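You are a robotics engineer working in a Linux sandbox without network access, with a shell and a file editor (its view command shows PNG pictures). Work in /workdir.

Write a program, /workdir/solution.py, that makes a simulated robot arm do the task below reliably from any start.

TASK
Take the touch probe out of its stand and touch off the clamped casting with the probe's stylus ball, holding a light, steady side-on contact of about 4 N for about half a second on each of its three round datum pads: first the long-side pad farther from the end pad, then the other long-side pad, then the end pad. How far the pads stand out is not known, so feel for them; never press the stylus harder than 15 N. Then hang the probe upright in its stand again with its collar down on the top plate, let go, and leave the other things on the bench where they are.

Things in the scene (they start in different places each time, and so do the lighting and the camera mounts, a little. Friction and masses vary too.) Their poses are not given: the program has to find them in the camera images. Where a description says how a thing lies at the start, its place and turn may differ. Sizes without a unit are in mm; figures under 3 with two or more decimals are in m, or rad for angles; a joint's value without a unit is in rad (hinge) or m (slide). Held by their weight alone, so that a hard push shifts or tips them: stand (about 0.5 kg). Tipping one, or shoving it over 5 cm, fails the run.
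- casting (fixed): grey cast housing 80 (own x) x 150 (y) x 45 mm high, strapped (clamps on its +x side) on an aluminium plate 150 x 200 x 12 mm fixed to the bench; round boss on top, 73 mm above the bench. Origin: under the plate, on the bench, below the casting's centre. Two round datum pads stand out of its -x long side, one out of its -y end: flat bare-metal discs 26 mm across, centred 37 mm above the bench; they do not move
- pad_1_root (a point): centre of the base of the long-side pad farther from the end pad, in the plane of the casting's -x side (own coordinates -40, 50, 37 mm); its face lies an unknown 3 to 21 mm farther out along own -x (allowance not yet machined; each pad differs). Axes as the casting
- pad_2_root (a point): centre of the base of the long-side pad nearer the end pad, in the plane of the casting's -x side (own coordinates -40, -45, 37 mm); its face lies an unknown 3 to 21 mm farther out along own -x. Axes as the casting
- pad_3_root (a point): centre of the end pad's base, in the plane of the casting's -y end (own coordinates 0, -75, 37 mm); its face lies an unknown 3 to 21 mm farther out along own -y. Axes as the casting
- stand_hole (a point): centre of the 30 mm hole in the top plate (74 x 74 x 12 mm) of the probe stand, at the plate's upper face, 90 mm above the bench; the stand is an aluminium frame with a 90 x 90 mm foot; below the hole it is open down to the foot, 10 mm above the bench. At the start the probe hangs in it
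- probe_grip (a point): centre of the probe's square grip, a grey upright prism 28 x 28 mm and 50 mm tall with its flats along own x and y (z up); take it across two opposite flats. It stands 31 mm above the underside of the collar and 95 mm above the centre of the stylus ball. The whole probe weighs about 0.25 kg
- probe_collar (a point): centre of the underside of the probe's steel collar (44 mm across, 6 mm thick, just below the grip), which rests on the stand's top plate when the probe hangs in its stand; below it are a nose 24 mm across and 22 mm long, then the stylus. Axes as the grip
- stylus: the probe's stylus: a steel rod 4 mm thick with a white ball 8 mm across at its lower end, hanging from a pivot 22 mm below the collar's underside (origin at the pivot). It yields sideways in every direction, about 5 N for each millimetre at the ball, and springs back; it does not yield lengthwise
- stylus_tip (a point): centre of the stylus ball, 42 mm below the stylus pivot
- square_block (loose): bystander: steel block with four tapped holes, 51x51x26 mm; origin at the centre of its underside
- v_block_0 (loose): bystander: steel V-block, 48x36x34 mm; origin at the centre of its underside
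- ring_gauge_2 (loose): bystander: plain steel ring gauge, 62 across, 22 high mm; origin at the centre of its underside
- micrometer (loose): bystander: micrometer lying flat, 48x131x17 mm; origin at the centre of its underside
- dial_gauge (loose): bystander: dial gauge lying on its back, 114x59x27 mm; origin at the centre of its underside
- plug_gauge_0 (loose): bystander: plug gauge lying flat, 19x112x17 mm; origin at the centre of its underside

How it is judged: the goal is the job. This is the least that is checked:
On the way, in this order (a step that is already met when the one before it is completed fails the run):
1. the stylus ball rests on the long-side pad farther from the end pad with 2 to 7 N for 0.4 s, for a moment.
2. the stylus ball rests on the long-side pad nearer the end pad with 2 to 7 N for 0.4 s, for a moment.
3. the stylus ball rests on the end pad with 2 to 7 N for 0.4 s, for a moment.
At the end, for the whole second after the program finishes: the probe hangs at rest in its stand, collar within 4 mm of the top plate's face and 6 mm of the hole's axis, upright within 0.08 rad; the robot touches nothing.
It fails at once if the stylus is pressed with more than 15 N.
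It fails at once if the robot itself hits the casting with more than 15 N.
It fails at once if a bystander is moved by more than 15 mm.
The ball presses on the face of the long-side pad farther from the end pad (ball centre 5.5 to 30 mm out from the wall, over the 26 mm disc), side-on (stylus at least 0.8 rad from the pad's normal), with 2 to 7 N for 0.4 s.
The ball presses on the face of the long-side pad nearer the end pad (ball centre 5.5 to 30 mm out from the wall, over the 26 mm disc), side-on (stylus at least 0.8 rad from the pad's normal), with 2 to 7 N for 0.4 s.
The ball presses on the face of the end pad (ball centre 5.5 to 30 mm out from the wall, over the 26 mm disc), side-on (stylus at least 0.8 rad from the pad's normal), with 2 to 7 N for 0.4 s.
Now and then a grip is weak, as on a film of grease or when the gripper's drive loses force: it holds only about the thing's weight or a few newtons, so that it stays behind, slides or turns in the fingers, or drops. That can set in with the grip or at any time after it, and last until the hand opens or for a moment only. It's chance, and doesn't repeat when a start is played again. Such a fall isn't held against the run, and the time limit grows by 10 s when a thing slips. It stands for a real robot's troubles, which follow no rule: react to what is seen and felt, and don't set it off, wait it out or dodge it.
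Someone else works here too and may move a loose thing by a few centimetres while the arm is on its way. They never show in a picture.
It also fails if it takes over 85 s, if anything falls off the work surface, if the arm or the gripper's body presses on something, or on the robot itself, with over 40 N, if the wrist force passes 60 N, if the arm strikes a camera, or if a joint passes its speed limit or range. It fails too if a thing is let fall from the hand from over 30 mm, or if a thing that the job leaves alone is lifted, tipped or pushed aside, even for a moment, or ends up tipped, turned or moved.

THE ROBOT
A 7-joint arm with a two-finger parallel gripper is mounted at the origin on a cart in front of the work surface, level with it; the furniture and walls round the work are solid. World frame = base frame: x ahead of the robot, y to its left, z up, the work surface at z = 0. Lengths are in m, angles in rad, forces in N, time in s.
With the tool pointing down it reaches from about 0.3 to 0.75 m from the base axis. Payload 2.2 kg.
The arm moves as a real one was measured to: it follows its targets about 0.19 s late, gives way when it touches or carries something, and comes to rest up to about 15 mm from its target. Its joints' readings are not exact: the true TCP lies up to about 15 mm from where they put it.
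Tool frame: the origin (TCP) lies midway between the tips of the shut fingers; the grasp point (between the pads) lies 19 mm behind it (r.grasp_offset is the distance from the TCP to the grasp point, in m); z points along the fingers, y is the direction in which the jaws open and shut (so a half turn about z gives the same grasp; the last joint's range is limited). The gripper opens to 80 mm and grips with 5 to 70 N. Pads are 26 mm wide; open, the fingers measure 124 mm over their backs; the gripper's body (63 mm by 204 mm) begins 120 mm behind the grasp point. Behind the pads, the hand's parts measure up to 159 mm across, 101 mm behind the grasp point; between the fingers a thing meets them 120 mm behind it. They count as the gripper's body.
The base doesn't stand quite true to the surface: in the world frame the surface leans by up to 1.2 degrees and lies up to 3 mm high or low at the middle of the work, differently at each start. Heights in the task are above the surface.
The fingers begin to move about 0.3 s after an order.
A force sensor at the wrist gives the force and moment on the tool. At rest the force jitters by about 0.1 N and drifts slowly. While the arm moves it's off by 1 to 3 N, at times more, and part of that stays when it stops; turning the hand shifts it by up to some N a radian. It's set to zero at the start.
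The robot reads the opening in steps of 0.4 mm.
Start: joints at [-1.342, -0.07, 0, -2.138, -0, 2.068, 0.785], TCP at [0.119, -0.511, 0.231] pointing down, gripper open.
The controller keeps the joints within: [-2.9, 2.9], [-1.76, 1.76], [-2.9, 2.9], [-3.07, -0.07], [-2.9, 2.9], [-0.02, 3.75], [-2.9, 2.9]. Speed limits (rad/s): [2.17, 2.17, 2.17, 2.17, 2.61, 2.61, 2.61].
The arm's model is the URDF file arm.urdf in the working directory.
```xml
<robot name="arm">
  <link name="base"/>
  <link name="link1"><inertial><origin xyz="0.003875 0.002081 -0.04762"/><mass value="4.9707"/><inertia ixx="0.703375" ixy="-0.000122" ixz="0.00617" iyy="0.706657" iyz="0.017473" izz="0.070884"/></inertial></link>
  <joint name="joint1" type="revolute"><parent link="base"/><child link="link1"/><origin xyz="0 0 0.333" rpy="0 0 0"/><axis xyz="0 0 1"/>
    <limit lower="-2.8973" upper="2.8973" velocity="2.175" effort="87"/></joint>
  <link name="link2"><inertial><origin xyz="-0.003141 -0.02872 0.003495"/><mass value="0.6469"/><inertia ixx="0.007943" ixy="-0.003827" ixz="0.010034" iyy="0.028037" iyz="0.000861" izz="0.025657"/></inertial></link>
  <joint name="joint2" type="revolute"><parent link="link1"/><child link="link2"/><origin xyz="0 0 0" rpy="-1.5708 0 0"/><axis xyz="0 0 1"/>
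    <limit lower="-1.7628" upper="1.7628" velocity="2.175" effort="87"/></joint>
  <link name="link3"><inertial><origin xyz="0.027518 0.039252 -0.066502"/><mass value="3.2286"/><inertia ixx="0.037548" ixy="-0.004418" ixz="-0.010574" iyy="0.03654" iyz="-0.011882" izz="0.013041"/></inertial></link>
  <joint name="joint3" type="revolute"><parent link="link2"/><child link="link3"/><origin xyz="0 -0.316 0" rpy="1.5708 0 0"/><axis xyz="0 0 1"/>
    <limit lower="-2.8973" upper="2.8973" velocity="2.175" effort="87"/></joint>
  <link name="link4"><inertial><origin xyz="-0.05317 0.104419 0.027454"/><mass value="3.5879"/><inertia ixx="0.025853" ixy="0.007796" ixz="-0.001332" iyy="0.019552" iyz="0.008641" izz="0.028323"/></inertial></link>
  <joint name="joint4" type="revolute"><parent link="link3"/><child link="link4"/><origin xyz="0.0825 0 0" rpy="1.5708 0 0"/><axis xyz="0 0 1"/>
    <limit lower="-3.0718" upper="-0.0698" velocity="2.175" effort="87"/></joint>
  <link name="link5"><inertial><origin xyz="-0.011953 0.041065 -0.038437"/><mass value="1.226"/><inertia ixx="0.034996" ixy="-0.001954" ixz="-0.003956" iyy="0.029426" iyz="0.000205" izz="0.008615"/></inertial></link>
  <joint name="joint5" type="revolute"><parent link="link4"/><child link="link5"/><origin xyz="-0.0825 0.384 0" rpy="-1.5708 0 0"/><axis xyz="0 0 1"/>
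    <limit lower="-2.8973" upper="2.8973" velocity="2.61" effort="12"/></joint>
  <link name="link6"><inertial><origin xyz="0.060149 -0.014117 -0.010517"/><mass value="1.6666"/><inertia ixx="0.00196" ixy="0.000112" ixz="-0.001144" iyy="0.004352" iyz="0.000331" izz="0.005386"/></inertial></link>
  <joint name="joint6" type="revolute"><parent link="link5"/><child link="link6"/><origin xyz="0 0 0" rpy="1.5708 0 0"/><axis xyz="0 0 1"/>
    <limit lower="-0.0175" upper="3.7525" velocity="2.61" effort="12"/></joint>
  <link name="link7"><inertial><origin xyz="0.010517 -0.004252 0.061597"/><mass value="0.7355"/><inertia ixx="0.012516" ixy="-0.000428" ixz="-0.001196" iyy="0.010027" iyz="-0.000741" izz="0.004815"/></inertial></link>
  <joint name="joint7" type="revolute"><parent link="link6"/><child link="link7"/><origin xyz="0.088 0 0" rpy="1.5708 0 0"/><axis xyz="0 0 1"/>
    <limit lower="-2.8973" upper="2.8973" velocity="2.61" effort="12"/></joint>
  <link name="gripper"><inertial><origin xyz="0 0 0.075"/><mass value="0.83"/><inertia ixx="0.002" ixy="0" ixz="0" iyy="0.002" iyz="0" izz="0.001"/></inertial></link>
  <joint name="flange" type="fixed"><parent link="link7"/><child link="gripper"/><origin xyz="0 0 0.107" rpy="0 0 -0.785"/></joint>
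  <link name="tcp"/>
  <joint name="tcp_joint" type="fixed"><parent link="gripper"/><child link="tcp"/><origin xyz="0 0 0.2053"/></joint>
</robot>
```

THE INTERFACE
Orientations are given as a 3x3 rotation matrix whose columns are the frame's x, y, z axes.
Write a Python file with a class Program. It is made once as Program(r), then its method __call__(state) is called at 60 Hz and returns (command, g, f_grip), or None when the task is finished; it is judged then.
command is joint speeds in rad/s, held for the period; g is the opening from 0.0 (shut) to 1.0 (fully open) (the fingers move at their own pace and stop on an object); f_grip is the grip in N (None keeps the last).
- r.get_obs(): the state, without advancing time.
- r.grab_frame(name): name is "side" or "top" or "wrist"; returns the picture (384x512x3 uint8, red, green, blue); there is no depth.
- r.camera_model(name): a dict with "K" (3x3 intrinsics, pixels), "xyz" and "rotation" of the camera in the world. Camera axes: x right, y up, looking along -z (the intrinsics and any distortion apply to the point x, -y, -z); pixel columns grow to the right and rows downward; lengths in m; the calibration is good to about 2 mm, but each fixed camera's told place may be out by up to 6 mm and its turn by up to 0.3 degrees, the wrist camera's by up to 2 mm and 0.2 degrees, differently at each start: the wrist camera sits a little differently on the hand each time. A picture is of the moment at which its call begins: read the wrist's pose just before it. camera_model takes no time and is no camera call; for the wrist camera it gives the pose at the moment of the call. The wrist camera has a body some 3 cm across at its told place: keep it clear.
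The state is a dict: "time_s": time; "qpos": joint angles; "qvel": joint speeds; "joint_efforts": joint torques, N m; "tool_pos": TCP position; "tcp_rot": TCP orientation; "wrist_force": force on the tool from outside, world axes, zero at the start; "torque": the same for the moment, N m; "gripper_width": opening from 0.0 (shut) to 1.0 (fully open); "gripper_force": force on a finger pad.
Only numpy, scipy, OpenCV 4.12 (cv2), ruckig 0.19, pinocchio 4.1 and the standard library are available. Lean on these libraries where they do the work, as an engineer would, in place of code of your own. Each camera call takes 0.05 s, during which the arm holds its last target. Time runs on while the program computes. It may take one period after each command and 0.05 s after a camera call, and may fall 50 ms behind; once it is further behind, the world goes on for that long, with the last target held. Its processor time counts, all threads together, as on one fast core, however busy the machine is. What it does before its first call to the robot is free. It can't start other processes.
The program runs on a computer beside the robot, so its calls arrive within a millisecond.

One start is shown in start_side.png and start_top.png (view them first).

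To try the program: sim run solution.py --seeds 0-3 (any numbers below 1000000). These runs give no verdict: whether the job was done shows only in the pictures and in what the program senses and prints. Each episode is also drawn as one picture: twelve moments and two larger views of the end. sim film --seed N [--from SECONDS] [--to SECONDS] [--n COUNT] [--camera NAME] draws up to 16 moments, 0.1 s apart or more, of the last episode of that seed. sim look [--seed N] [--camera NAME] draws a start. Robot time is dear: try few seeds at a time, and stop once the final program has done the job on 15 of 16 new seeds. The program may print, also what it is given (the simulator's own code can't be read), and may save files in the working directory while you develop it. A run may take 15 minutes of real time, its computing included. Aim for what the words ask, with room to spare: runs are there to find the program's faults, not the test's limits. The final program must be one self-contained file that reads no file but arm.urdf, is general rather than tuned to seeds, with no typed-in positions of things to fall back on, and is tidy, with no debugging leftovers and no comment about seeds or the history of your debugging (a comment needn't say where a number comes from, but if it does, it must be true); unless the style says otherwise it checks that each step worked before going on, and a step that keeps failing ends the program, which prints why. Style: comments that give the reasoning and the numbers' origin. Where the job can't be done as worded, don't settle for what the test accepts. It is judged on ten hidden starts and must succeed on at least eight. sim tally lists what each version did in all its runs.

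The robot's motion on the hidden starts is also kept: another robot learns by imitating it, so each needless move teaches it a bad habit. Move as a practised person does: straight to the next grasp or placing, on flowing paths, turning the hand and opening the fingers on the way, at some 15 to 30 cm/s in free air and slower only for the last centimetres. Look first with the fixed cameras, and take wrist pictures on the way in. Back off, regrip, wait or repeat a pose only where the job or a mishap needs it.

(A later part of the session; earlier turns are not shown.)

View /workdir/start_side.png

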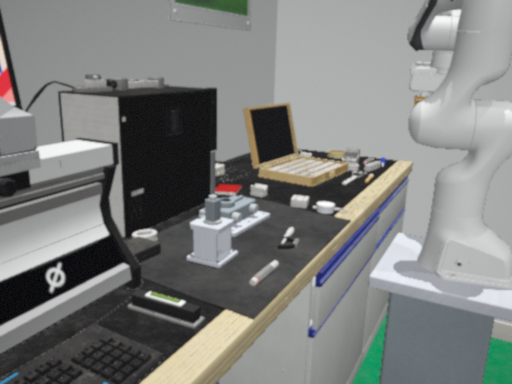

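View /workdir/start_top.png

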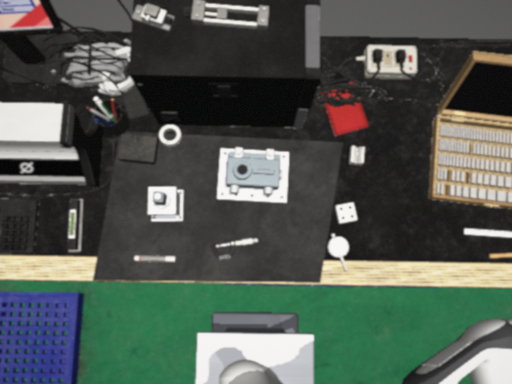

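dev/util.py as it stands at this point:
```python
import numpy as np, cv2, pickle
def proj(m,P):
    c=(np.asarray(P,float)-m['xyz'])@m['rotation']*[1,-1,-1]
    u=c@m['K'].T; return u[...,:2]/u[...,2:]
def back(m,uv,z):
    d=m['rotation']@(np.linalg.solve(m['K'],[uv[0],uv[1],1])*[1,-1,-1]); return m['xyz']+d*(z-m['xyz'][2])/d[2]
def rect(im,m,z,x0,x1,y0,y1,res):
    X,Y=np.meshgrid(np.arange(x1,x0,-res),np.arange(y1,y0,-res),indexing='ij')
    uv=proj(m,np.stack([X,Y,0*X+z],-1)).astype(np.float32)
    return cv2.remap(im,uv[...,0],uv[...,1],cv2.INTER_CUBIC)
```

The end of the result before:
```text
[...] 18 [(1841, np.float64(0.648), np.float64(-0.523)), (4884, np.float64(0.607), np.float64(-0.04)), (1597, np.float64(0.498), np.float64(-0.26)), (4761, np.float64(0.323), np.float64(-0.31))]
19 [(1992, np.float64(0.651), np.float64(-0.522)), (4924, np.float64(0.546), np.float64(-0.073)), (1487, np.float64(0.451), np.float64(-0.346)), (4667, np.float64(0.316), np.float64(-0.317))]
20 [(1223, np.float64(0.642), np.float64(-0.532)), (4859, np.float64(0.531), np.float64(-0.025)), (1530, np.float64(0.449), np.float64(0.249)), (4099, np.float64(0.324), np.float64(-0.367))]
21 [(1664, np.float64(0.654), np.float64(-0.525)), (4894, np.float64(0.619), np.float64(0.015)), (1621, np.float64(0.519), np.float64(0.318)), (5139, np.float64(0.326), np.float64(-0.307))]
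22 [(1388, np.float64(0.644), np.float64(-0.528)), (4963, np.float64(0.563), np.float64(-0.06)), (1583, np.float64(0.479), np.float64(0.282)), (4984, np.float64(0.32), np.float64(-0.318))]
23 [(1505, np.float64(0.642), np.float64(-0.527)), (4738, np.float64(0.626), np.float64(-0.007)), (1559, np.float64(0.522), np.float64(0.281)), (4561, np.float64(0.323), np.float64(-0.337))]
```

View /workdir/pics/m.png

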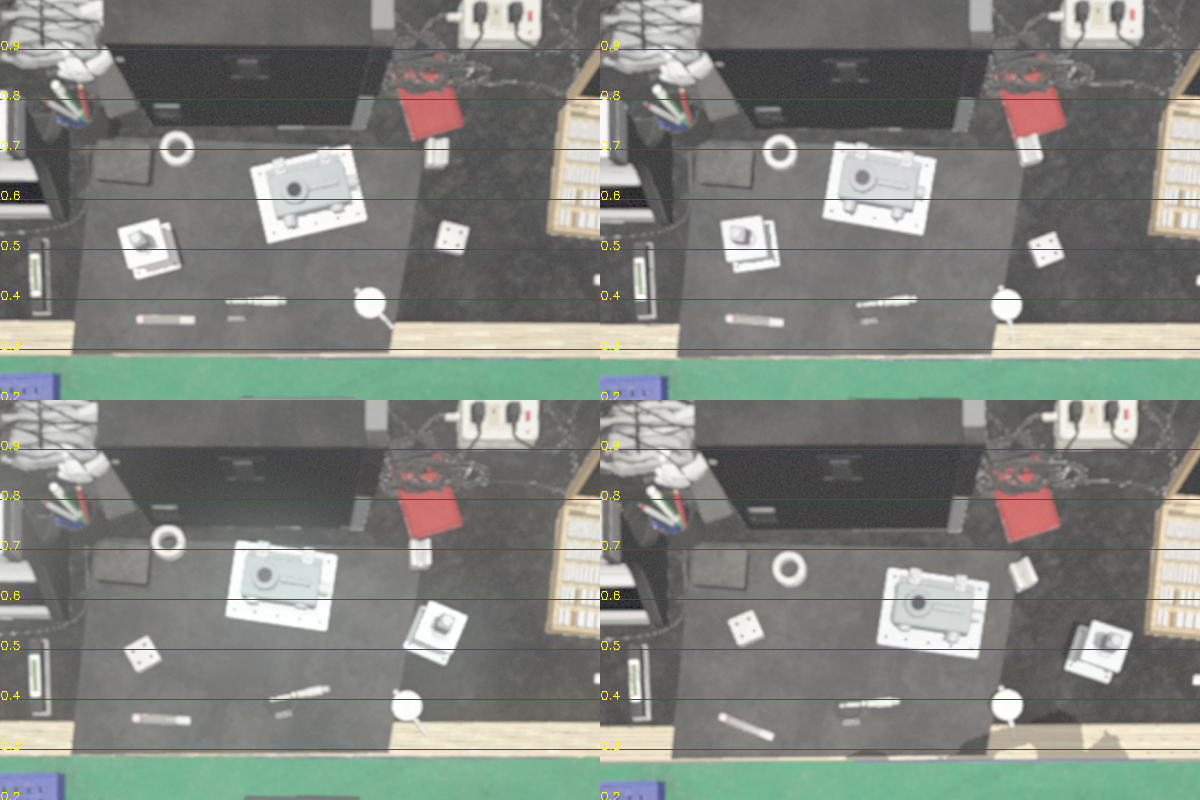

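```bash
cd /workdir; cat > dev/explore.py <<'E'
import numpy as np, pickle, time, cv2, pinocchio as pin
from ruckig import Ruckig, InputParameter, OutputParameter, Result
DT=1/60
def proj(m,P):
    c=(np.asarray(P,float)-m['xyz'])@m['rotation']*[1,-1,-1]
    u=c@m['K'].T; return u[...,:2]/u[...,2:]
def rect(im,m,z,x0,x1,y0,y1,res):
    X,Y=np.meshgrid(np.arange(x1,x0,-res),np.arange(y1,y0,-res),indexing='ij')
    uv=proj(m,np.stack([X,Y,0*X+z],-1)).astype(np.float32)
    return cv2.remap(im,uv[...,0],uv[...,1],cv2.INTER_CUBIC)
def rot(y): return np.array([[np.cos(y),np.sin(y),0],[np.sin(y),-np.cos(y),0],[0,0,-1]])
class Program:
    def __init__(s,r):
        s.m=pin.buildModelFromUrdf('arm.urdf'); s.d=s.m.createData(); s.f=s.m.getFrameId('tcp')
        s.r=r; s.g=s.run(); s.log=[]; s.pics=[]; s.open=1.0
    def __call__(s,st):
        s.st=st
        c=next(s.g,None)
        if c is None:
            pickle.dump((s.log,s.pics),open('/workdir/data/ex_%d.pkl'%time.time_ns(),'wb')); return None
        s.log.append(dict(st,qt=s.qt.copy(),ref=np.array(s.i.current_position)))
        return c,s.open,40
    def ik(s,p,q):
        for _ in range(3):
            J=pin.computeFrameJacobian(s.m,s.d,q,s.f,pin.LOCAL_WORLD_ALIGNED); pin.framesForwardKinematics(s.m,s.d,q); T=s.d.oMf[s.f]
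            e=np.r_[p[:3]-T.translation,pin.log3(rot(p[3])@T.rotation.T)]
            Jp=np.linalg.pinv(J); n=np.zeros(7); n[2]=-q[2]*.3
            q=q+Jp@e+n-Jp@J@n
        return q
    def go(s,p,v=.25,wait=0):
        s.i.target_position=list(p); s.i.max_velocity=[v,v,v,1.3]
        while True:
            res=s.o.update(s.i,s.out); s.out.pass_to_input(s.i)
            q=s.ik(np.array(s.i.current_position),s.qt); c=(q-s.qt)/DT; s.qt=q
            yield c
            if res==Result.Finished: break
        for _ in range(int(wait*60)): yield np.zeros(7)
    def snap(s):
        st=s.r.get_obs(); m=s.r.camera_model('wrist'); s.pics.append((s.r.grab_frame('wrist'),m,st))
    def run(s):
        s.qt=np.array([-1.342,-0.07,0,-2.138,0,2.068,0.785])
        s.o=Ruckig(4,DT); s.i=InputParameter(4); s.out=OutputParameter(4)
        pin.framesForwardKinematics(s.m,s.d,s.qt)
        s.i.current_position=list(s.d.oMf[s.f].translation)+[-1.342]; s.i.max_acceleration=[.8,.8,.8,3]; s.i.max_jerk=[5,5,5,20]
        m=s.r.camera_model('top'); im=s.r.grab_frame('top'); s.pics.append((im,m,s.st))
        g=rect(im,m,0.055,.38,.75,-.46,.42,.0025).min(2); n,l,st,c=cv2.connectedComponentsWithStats((g>100).astype(np.uint8))
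        o=np.argsort(-st[1:,4])+1; C,S=[np.array([.75-c[k][1]*.0025,.42-c[k][0]*.0025]) for k in o[:2]]
        print(C,S)
        yield from s.go([*S,.27,0],wait=.7); s.snap()
        yield from s.go([*S,.22,0],wait=.7); s.snap()
        yield from s.go([*S,.18,0],wait=.7); s.snap()
        yield from s.go([*S,.18,1.57],wait=.7); s.snap()
        s.open=.35
        yield from s.go([C[0]-.07,C[1]+.05,.2,1.57],wait=.7); s.snap()
        yield from s.go([C[0]-.07,C[1]+.05,.115,1.57],wait=1); s.snap()
        yield from s.go([C[0]-.05,C[1]+.05,.115,1.57],v=.008,wait=1)
        yield from s.go([C[0]-.07,C[1]+.05,.115,1.57],v=.05)
        yield from s.go([C[0]-.07,C[1]-.045,.115,1.57],wait=1); s.snap()
        yield from s.go([C[0],C[1]-.1,.115,3.0],wait=1); s.snap()
        yield from s.go([C[0],C[1]-.08,.115,3.0],v=.008,wait=1)
E
sim run dev/explore.py --seeds 0-1; ls data/ex*
```

```text
seed 0: ran (27.8 s)
  peaks (forces smoothed over 0.04 s; joint_speed as a share of its limit): {'wrist_N': 1.42, 'joint_speed': 0.52}
  printed:
    [ 0.59988008 -0.01652272] [0.49430128 0.2908734 ]
seed 1: ran (26.67 s)
  peaks (forces smoothed over 0.04 s; joint_speed as a share of its limit): {'wrist_N': 1.55, 'joint_speed': 0.52}
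  printed:
    [0.5874216  0.05011732] [ 0.50075611 -0.29867816]
seed 0 drawn, picture: /workdir/pics/film_28_0.png
seed 1 drawn, picture: /workdir/pics/film_28_1.png
2 run
data/ex_1799221776203018137.pkl
data/ex_1799221776304919571.pkl
```

```bash
cd /workdir; cat >> dev/util.py <<'E'
def plot(series,t,fn,W=1500,H=190):
    rows=[]; cols=[(0,0,220),(0,160,0),(220,0,0),(0,0,0),(200,0,200),(0,160,200),(120,120,120)]
    for name,Y in series:
        Y=np.asarray(Y,float).reshape(len(t),-1); im=np.full((H,W,3),255,np.uint8); lo,hi=np.nanmin(Y),np.nanmax(Y)+1e-9
        X=(t-t[0])/(t[-1]-t[0])*(W-60)+55; f=lambda y:H-8-(y-lo)/(hi-lo)*(H-16)
        stp=10**np.floor(np.log10((hi-lo)/2)); stp*= 5 if (hi-lo)/stp>14 else 2 if (hi-lo)/stp>8 else 1
        for v in np.arange(np.ceil(lo/stp)*stp,hi,stp): cv2.line(im,(50,int(f(v))),(W,int(f(v))),(225,)*3); cv2.putText(im,'%.3g'%round(v,6),(0,int(f(v))+4),0,.38,(0,0,0))
        for v in np.arange(np.ceil(t[0]),t[-1],1): x=int(np.interp(v,t,X)); cv2.line(im,(x,0),(x,H),(225,)*3); cv2.putText(im,'%d'%v,(x,H-1),0,.35,(0,0,0))
        for k in range(Y.shape[1]): cv2.polylines(im,[np.c_[X,f(Y[:,k])].astype(np.int32)],False,cols[k%7])
        cv2.putText(im,name,(60,14),0,.5,(0,0,0)); im[-1]=0; rows.append(im)
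    cv2.imwrite(fn,np.vstack(rows))
E
python3 - <<'E'
import sys,glob; sys.path.insert(0,'/workdir/dev')
from util import *
ims=[]
for k,f in enumerate(sorted(glob.glob('/workdir/data/ex_*'))):
    log,pics=pickle.load(open(f,'rb')); A=lambda k:np.array([l[k] for l in log])
    t=A('time_s'); print(t[:5])
    plot([('ref',A('ref')[:,:3]),('err mm',1e3*(A('tool_pos')-A('ref')[:,:3]).clip(-.015,.015)),('qerr mrad',1e3*(A('qpos')-A('qt')).clip(-.03,.03)),('F',A('wrist_force')),('T',A('torque')),('qvel',A('qvel')),('w',A('gripper_width'))],t,f'/workdir/pics/p{k}.png')
    ims.append(np.vstack([np.hstack([p[0] for p in pics[1+4*i:5+4*i]]) for i in range(2)]))
    im,m,st=pics[2]; print(st['tcp_rot'].T@(m['xyz']-st['tool_pos']),st['tcp_rot'].T@m['rotation'])
cv2.imwrite('/workdir/pics/m.png',np.vstack(ims)[...,::-1])
E
```

View /workdir/pics/m.png

View /workdir/pics/p0.png

View /workdir/pics/film_28_0.png

```text
[0.     0.0667 0.0833 0.1    0.1167]
[ 0.07419039  0.00316747 -0.18490719] [[-5.07527762e-04  9.67722028e-01  2.52019483e-01]
 [ 9.99999610e-01  3.09039348e-04  8.27171683e-04]
 [ 7.22588322e-04  2.52019805e-01 -9.67721807e-01]]
[0.     0.0667 0.0833 0.1    0.1167]
[ 0.07419022  0.00316616 -0.18490923] [[-5.04279273e-04  9.67723036e-01  2.52015617e-01]
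 [ 9.99999616e-01  3.07268950e-04  8.21091332e-04]
 [ 7.17152423e-04  2.52015934e-01 -9.67722819e-01]]
```

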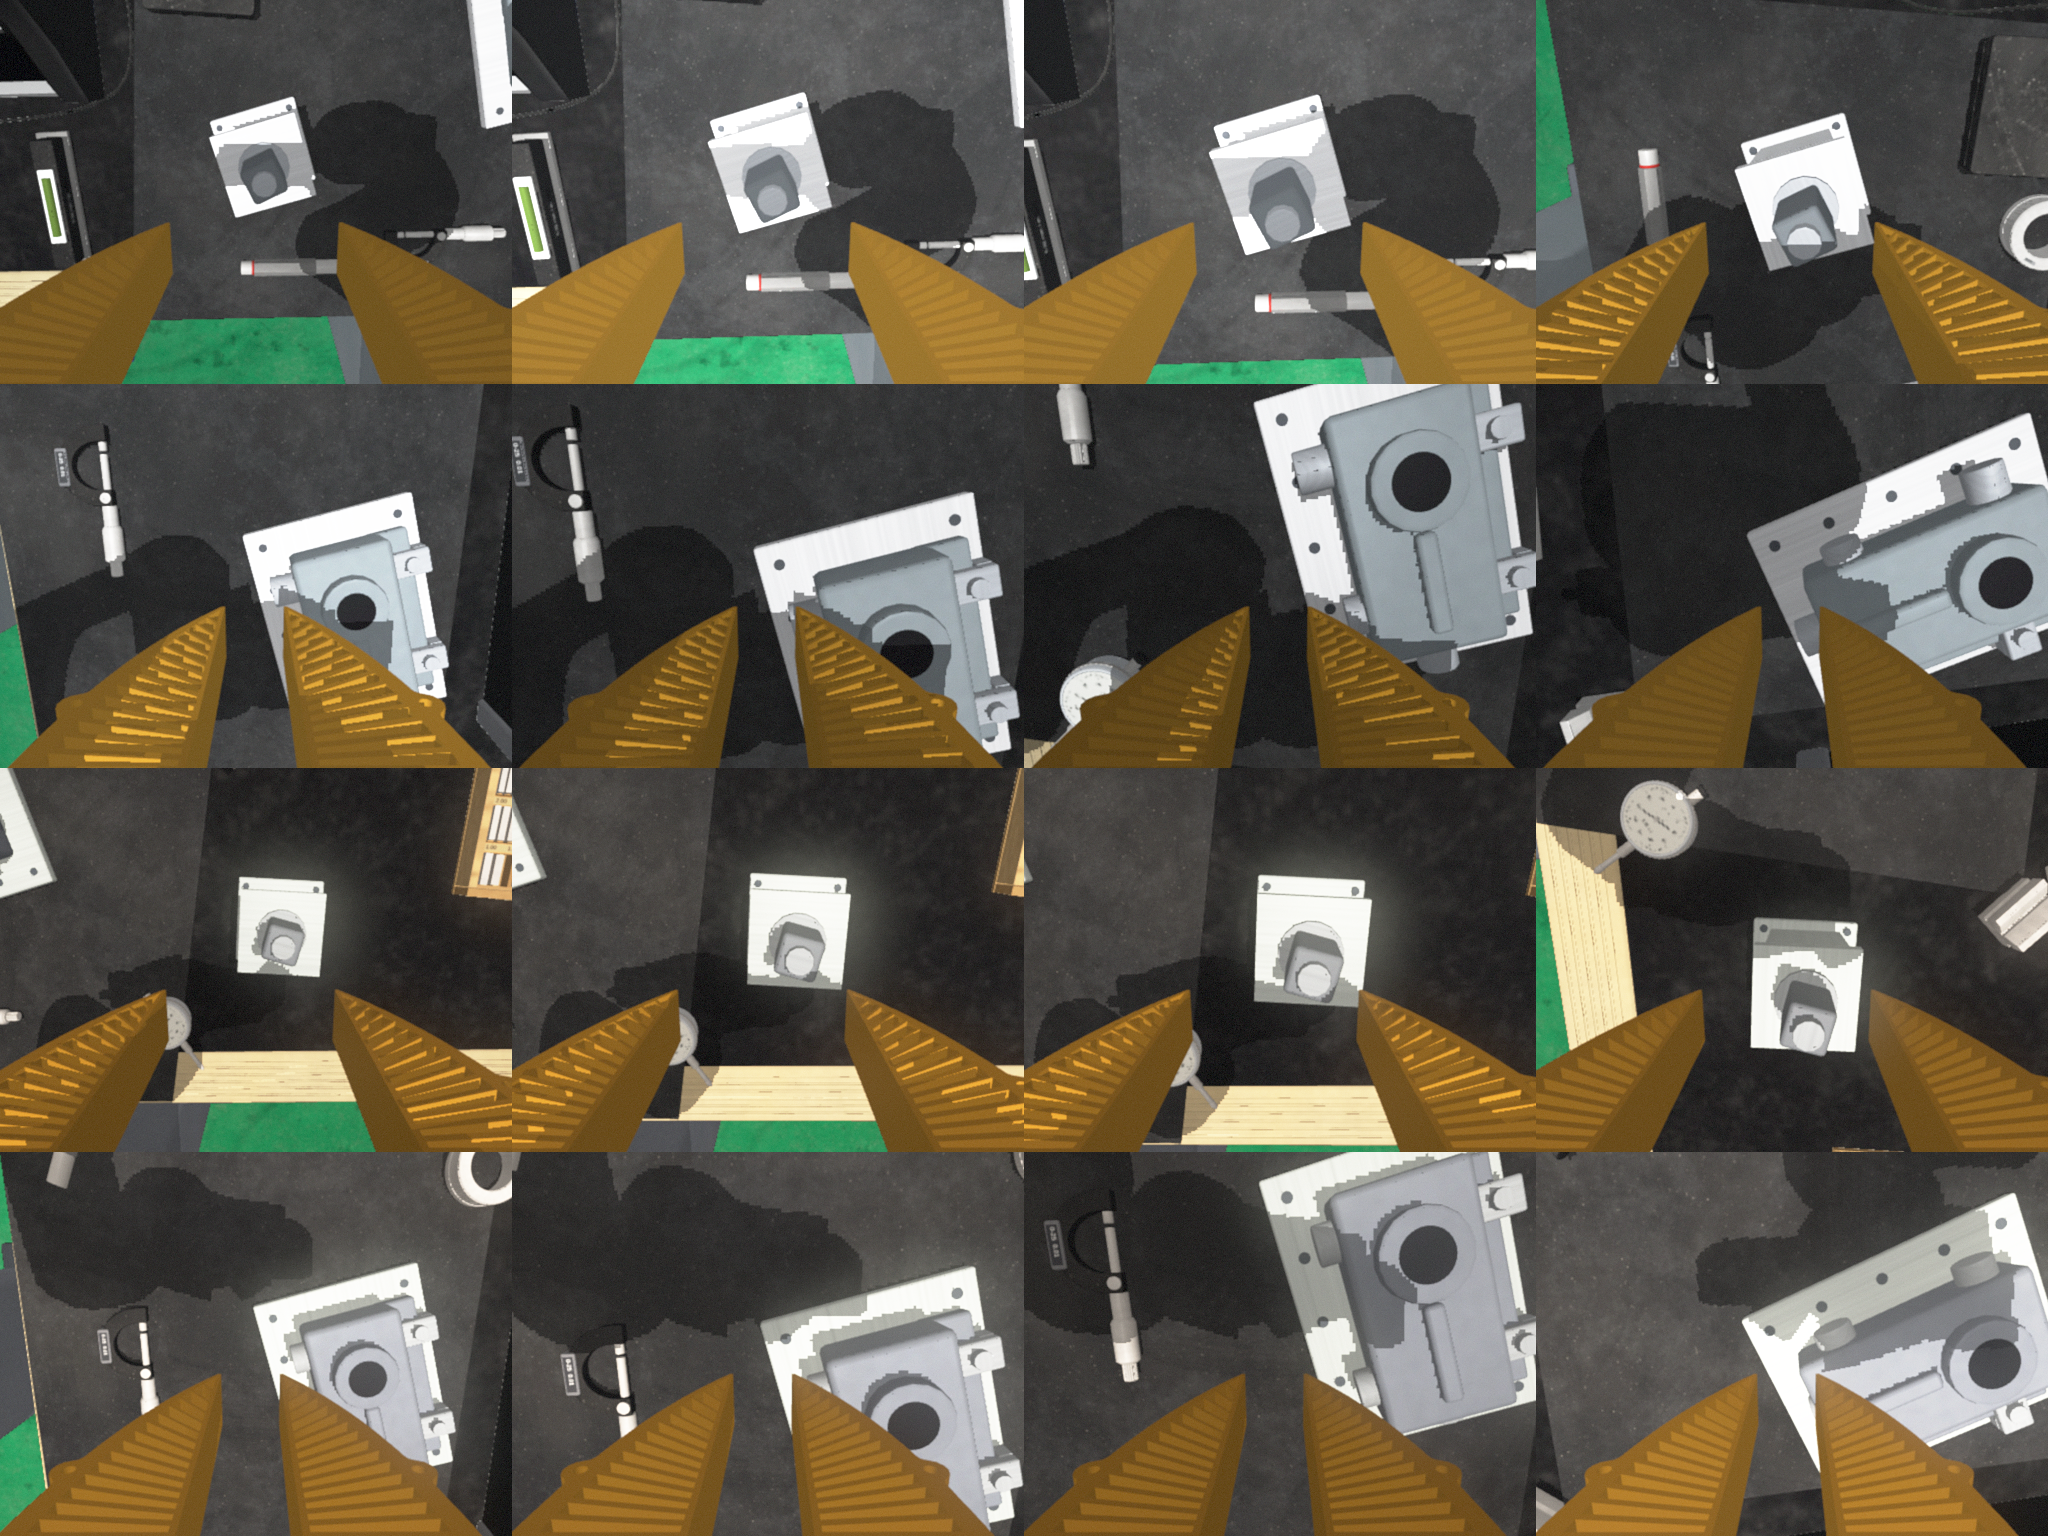

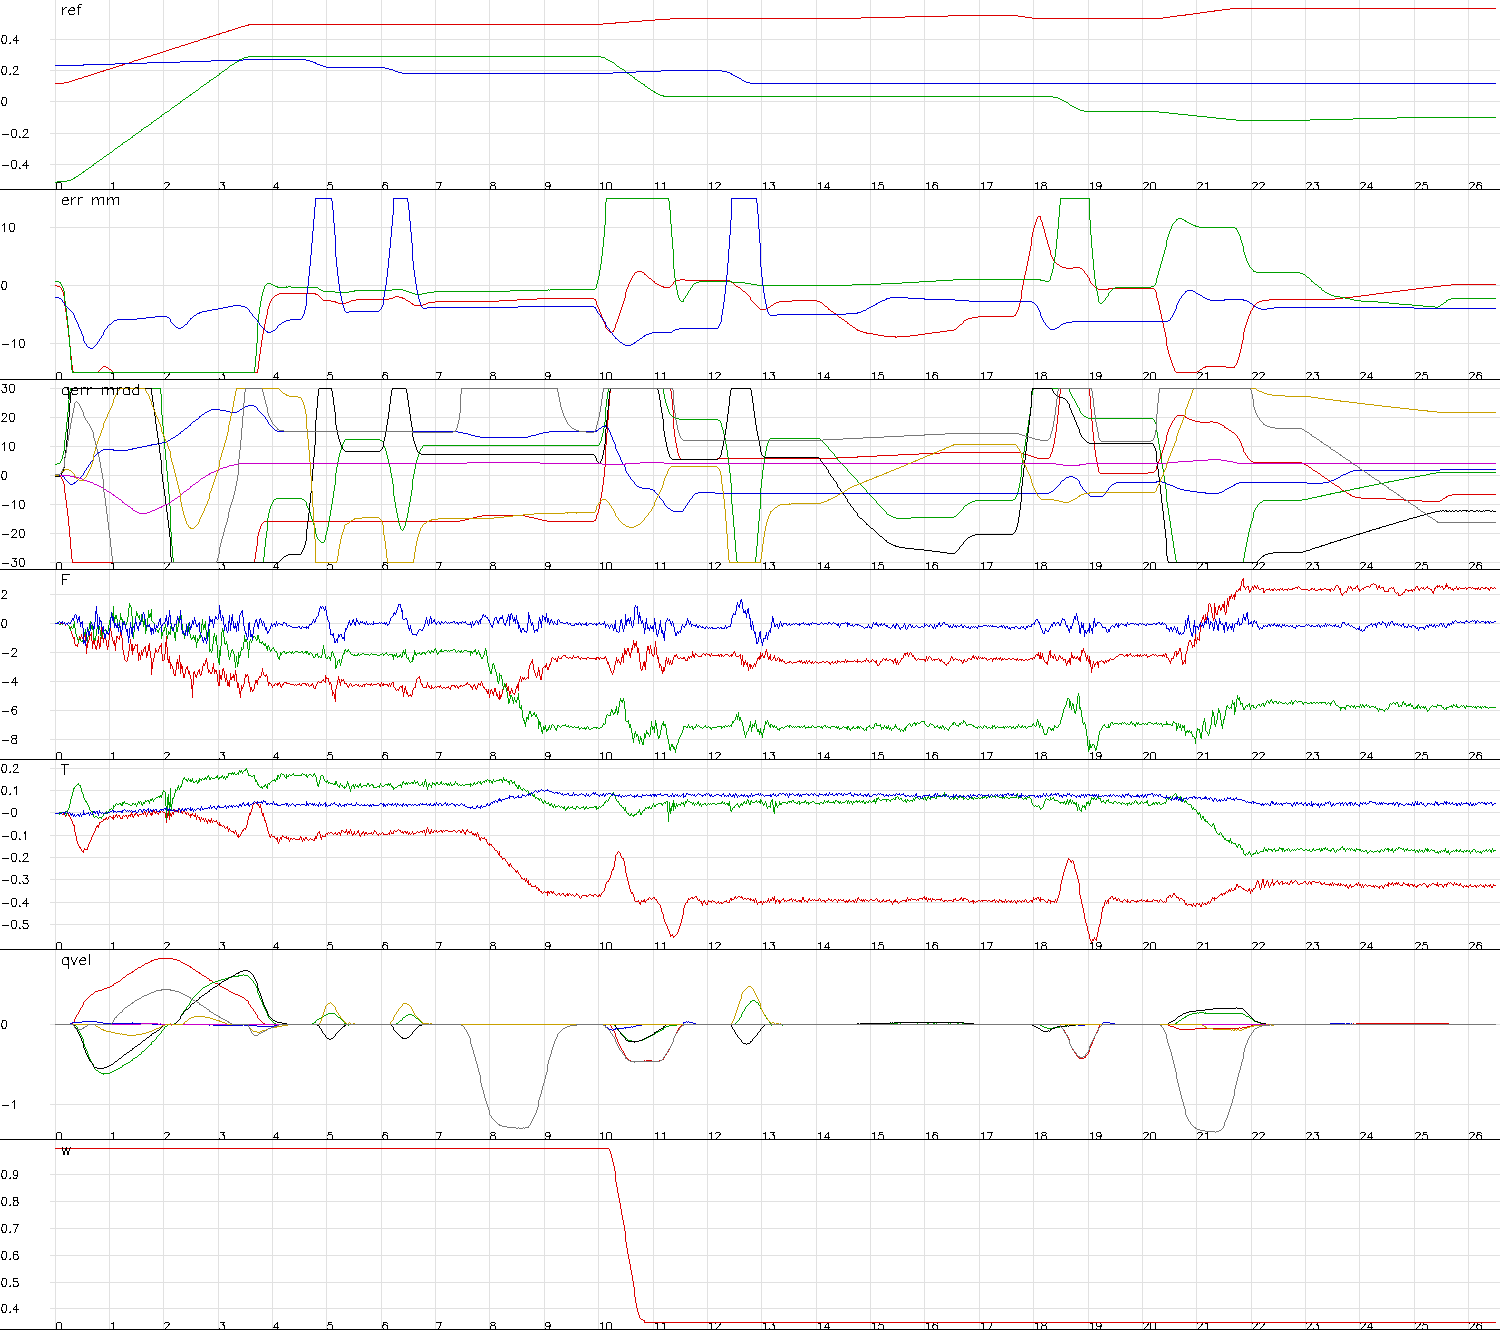

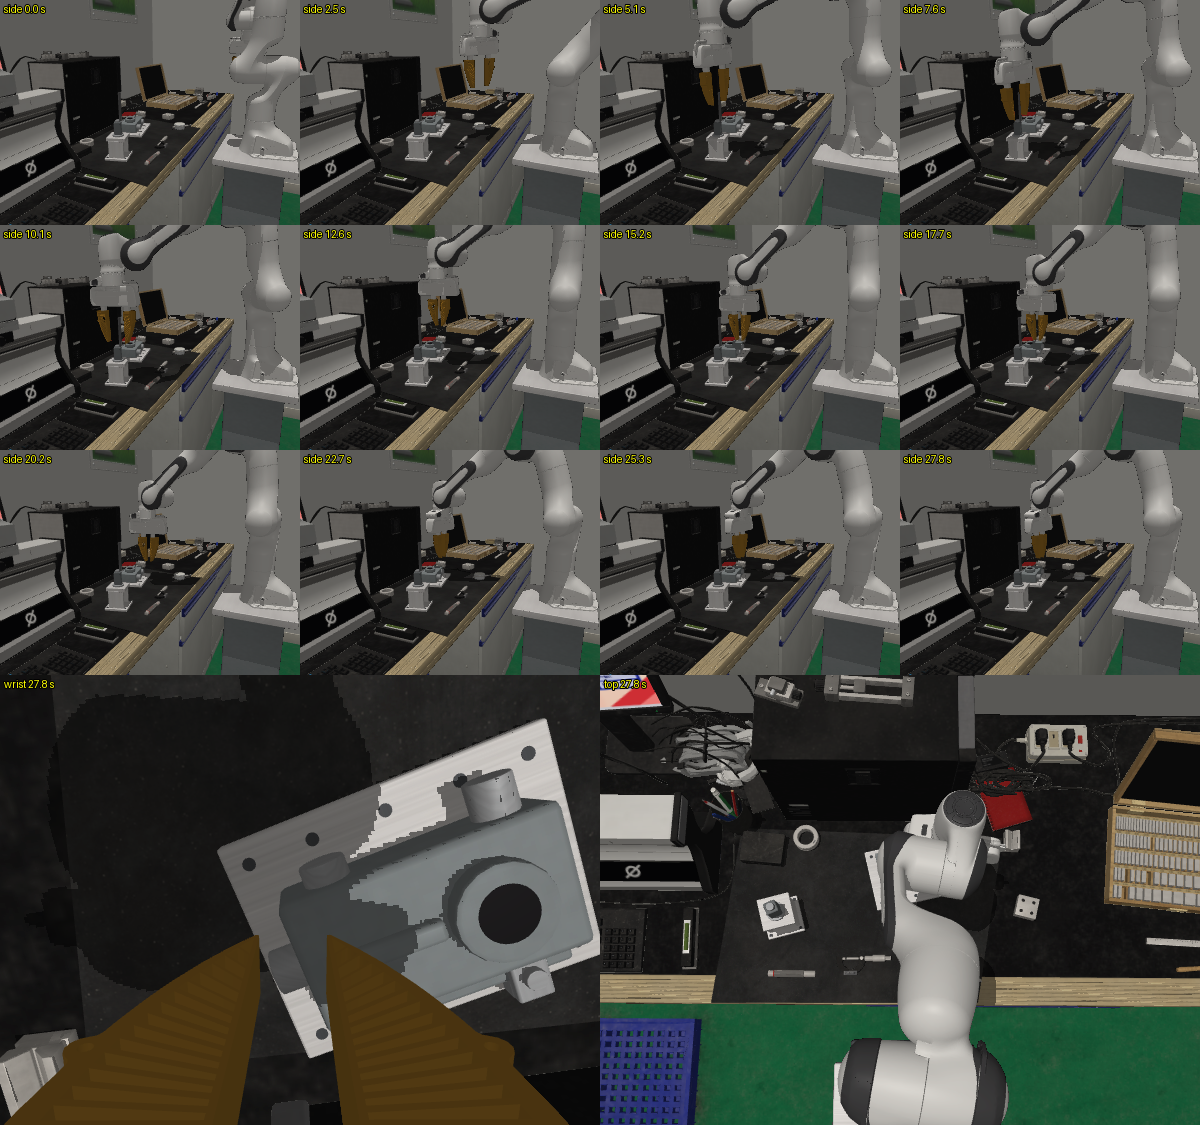

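```bash
cd /workdir; python3 - <<'E'
import sys,glob; sys.path.insert(0,'/workdir/dev')
from util import *
import pinocchio as pin
M=pin.buildModelFromUrdf('arm.urdf'); D=M.createData(); fid=M.getFrameId('tcp')
ims=[]; rows=[]
for k,f in enumerate(sorted(glob.glob('/workdir/data/ex_*'))):
    log,pics=pickle.load(open(f,'rb')); A=lambda k:np.array([l[k] for l in log])
    ims.append(np.hstack([cv2.resize(pics[i][0][90:290,170:370],None,fx=4,fy=4,interpolation=cv2.INTER_CUBIC) for i in (3,4)]))
    q,qt,v,tau=A('qpos'),A('qt'),A('qvel'),A('joint_efforts')
    g=np.array([pin.computeGeneralizedGravity(M,D,x).copy() for x in q])
    J=np.array([pin.computeFrameJacobian(M,D,x,fid,pin.LOCAL_WORLD_ALIGNED).copy() for x in q])
    if k==0: plot([('tau-g',tau-g),('e',(qt-q).clip(-.05,.05))],A('time_s'),'pics/p1.png',H=400)
    for d in (1,3,5,7,9,11):
        e=np.roll(qt,d,0)-q; X=[]
        for vec in (e,-v):
            X+=[np.einsum('nki,nkj,nj->ni',J[:,s],J[:,s],vec) for s in (slice(0,3),slice(3,6))]+[vec*np.eye(7)[j] for j in range(7)]
        X=np.stack(X,-1)[20:].reshape(-1,18); y=(tau-g)[20:].ravel(); c=np.linalg.lstsq(X,y,rcond=None)[0]
        print(d,np.std(y-X@c).round(3),np.std(y).round(3),c.round(1))
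cv2.imwrite('/workdir/pics/m.png',np.vstack(ims)[...,::-1])
E
```

View /workdir/pics/m.png

View /workdir/pics/p1.png

```text
1 0.31 0.911 [225.    6.7  36.3  47.9  44.7  19.5  29.9  26.1   9.8  30.9   1.4   7.4
  11.5   2.    6.2  30.8   5.6   1.7]
3 0.237 0.911 [263.6   4.8  43.9  54.4  44.5  22.9  37.6  29.9  16.6  30.8   0.8   7.5
  11.6  -2.5   6.8  28.5   5.8   2.5]
5 0.213 0.911 [294.7   2.6  48.1  60.2  44.1  24.2  46.8  33.   22.   27.4   0.4   6.5
  11.2  -8.1   6.6  25.2   5.5   2.7]
7 0.26 0.911 [ 3.098e+02  1.300e+00  4.780e+01  6.390e+01  4.370e+01  2.350e+01
  5.360e+01  3.450e+01  2.340e+01  2.030e+01  1.000e-01  4.700e+00
  1.010e+01 -1.380e+01  5.700e+00  2.120e+01  4.700e+00  2.200e+00]
9 0.333 0.911 [ 3.095e+02  1.200e+00  4.460e+01  6.460e+01  4.300e+01  2.160e+01
  5.680e+01  3.430e+01  2.180e+01  1.100e+01  1.000e-01  2.800e+00
  8.200e+00 -1.860e+01  4.500e+00  1.740e+01  3.400e+00  1.200e+00]
11 0.396 0.911 [ 3.022e+02  1.600e+00  4.120e+01  6.270e+01  4.200e+01  1.940e+01
  5.770e+01  3.330e+01  1.980e+01  1.200e+00  1.000e-01  1.000e+00
  5.900e+00 -2.170e+01  3.300e+00  1.420e+01  1.900e+00  4.000e-01]
1 0.267 0.905 [ 221.9   10.9   43.1   39.5   36.9   29.5 -250.    24.1    5.9   29.
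    2.     8.3    7.5   -3.8    7.8    1.3    4.3    1.1]
3 0.204 0.905 [ 255.3   12.4   53.4   41.5   36.4   31.7 -225.1   25.3    9.3   27.3
    1.9    8.5    7.3   -6.4    8.     1.9    4.     1.6]
5 0.212 0.905 [ 279.2   12.8   60.    43.6   35.9   32.2 -195.7   26.3   11.3   22.6
    1.5    7.6    6.8  -10.4    7.5    2.2    3.5    1.6]
7 0.283 0.905 [ 286.5   12.4   61.    45.8   35.3   31.4 -169.3   26.7   10.9   14.9
    1.     5.6    6.2  -14.8    6.4    2.4    2.7    1.1]
9 0.361 0.905 [ 278.7   12.2   57.8   47.1   34.6   30.1 -152.7   26.4    9.2    5.8
    0.6    3.2    5.2  -18.6    4.9    2.6    1.6    0.6]
11 0.42 0.905 [ 2.651e+02  1.250e+01  5.420e+01  4.710e+01  3.380e+01  2.870e+01
 -1.448e+02  2.540e+01  7.500e+00 -3.200e+00  2.000e-01  1.100e+00
  3.800e+00 -2.110e+01  3.300e+00  3.100e+00  5.000e-01  2.000e-01]
```

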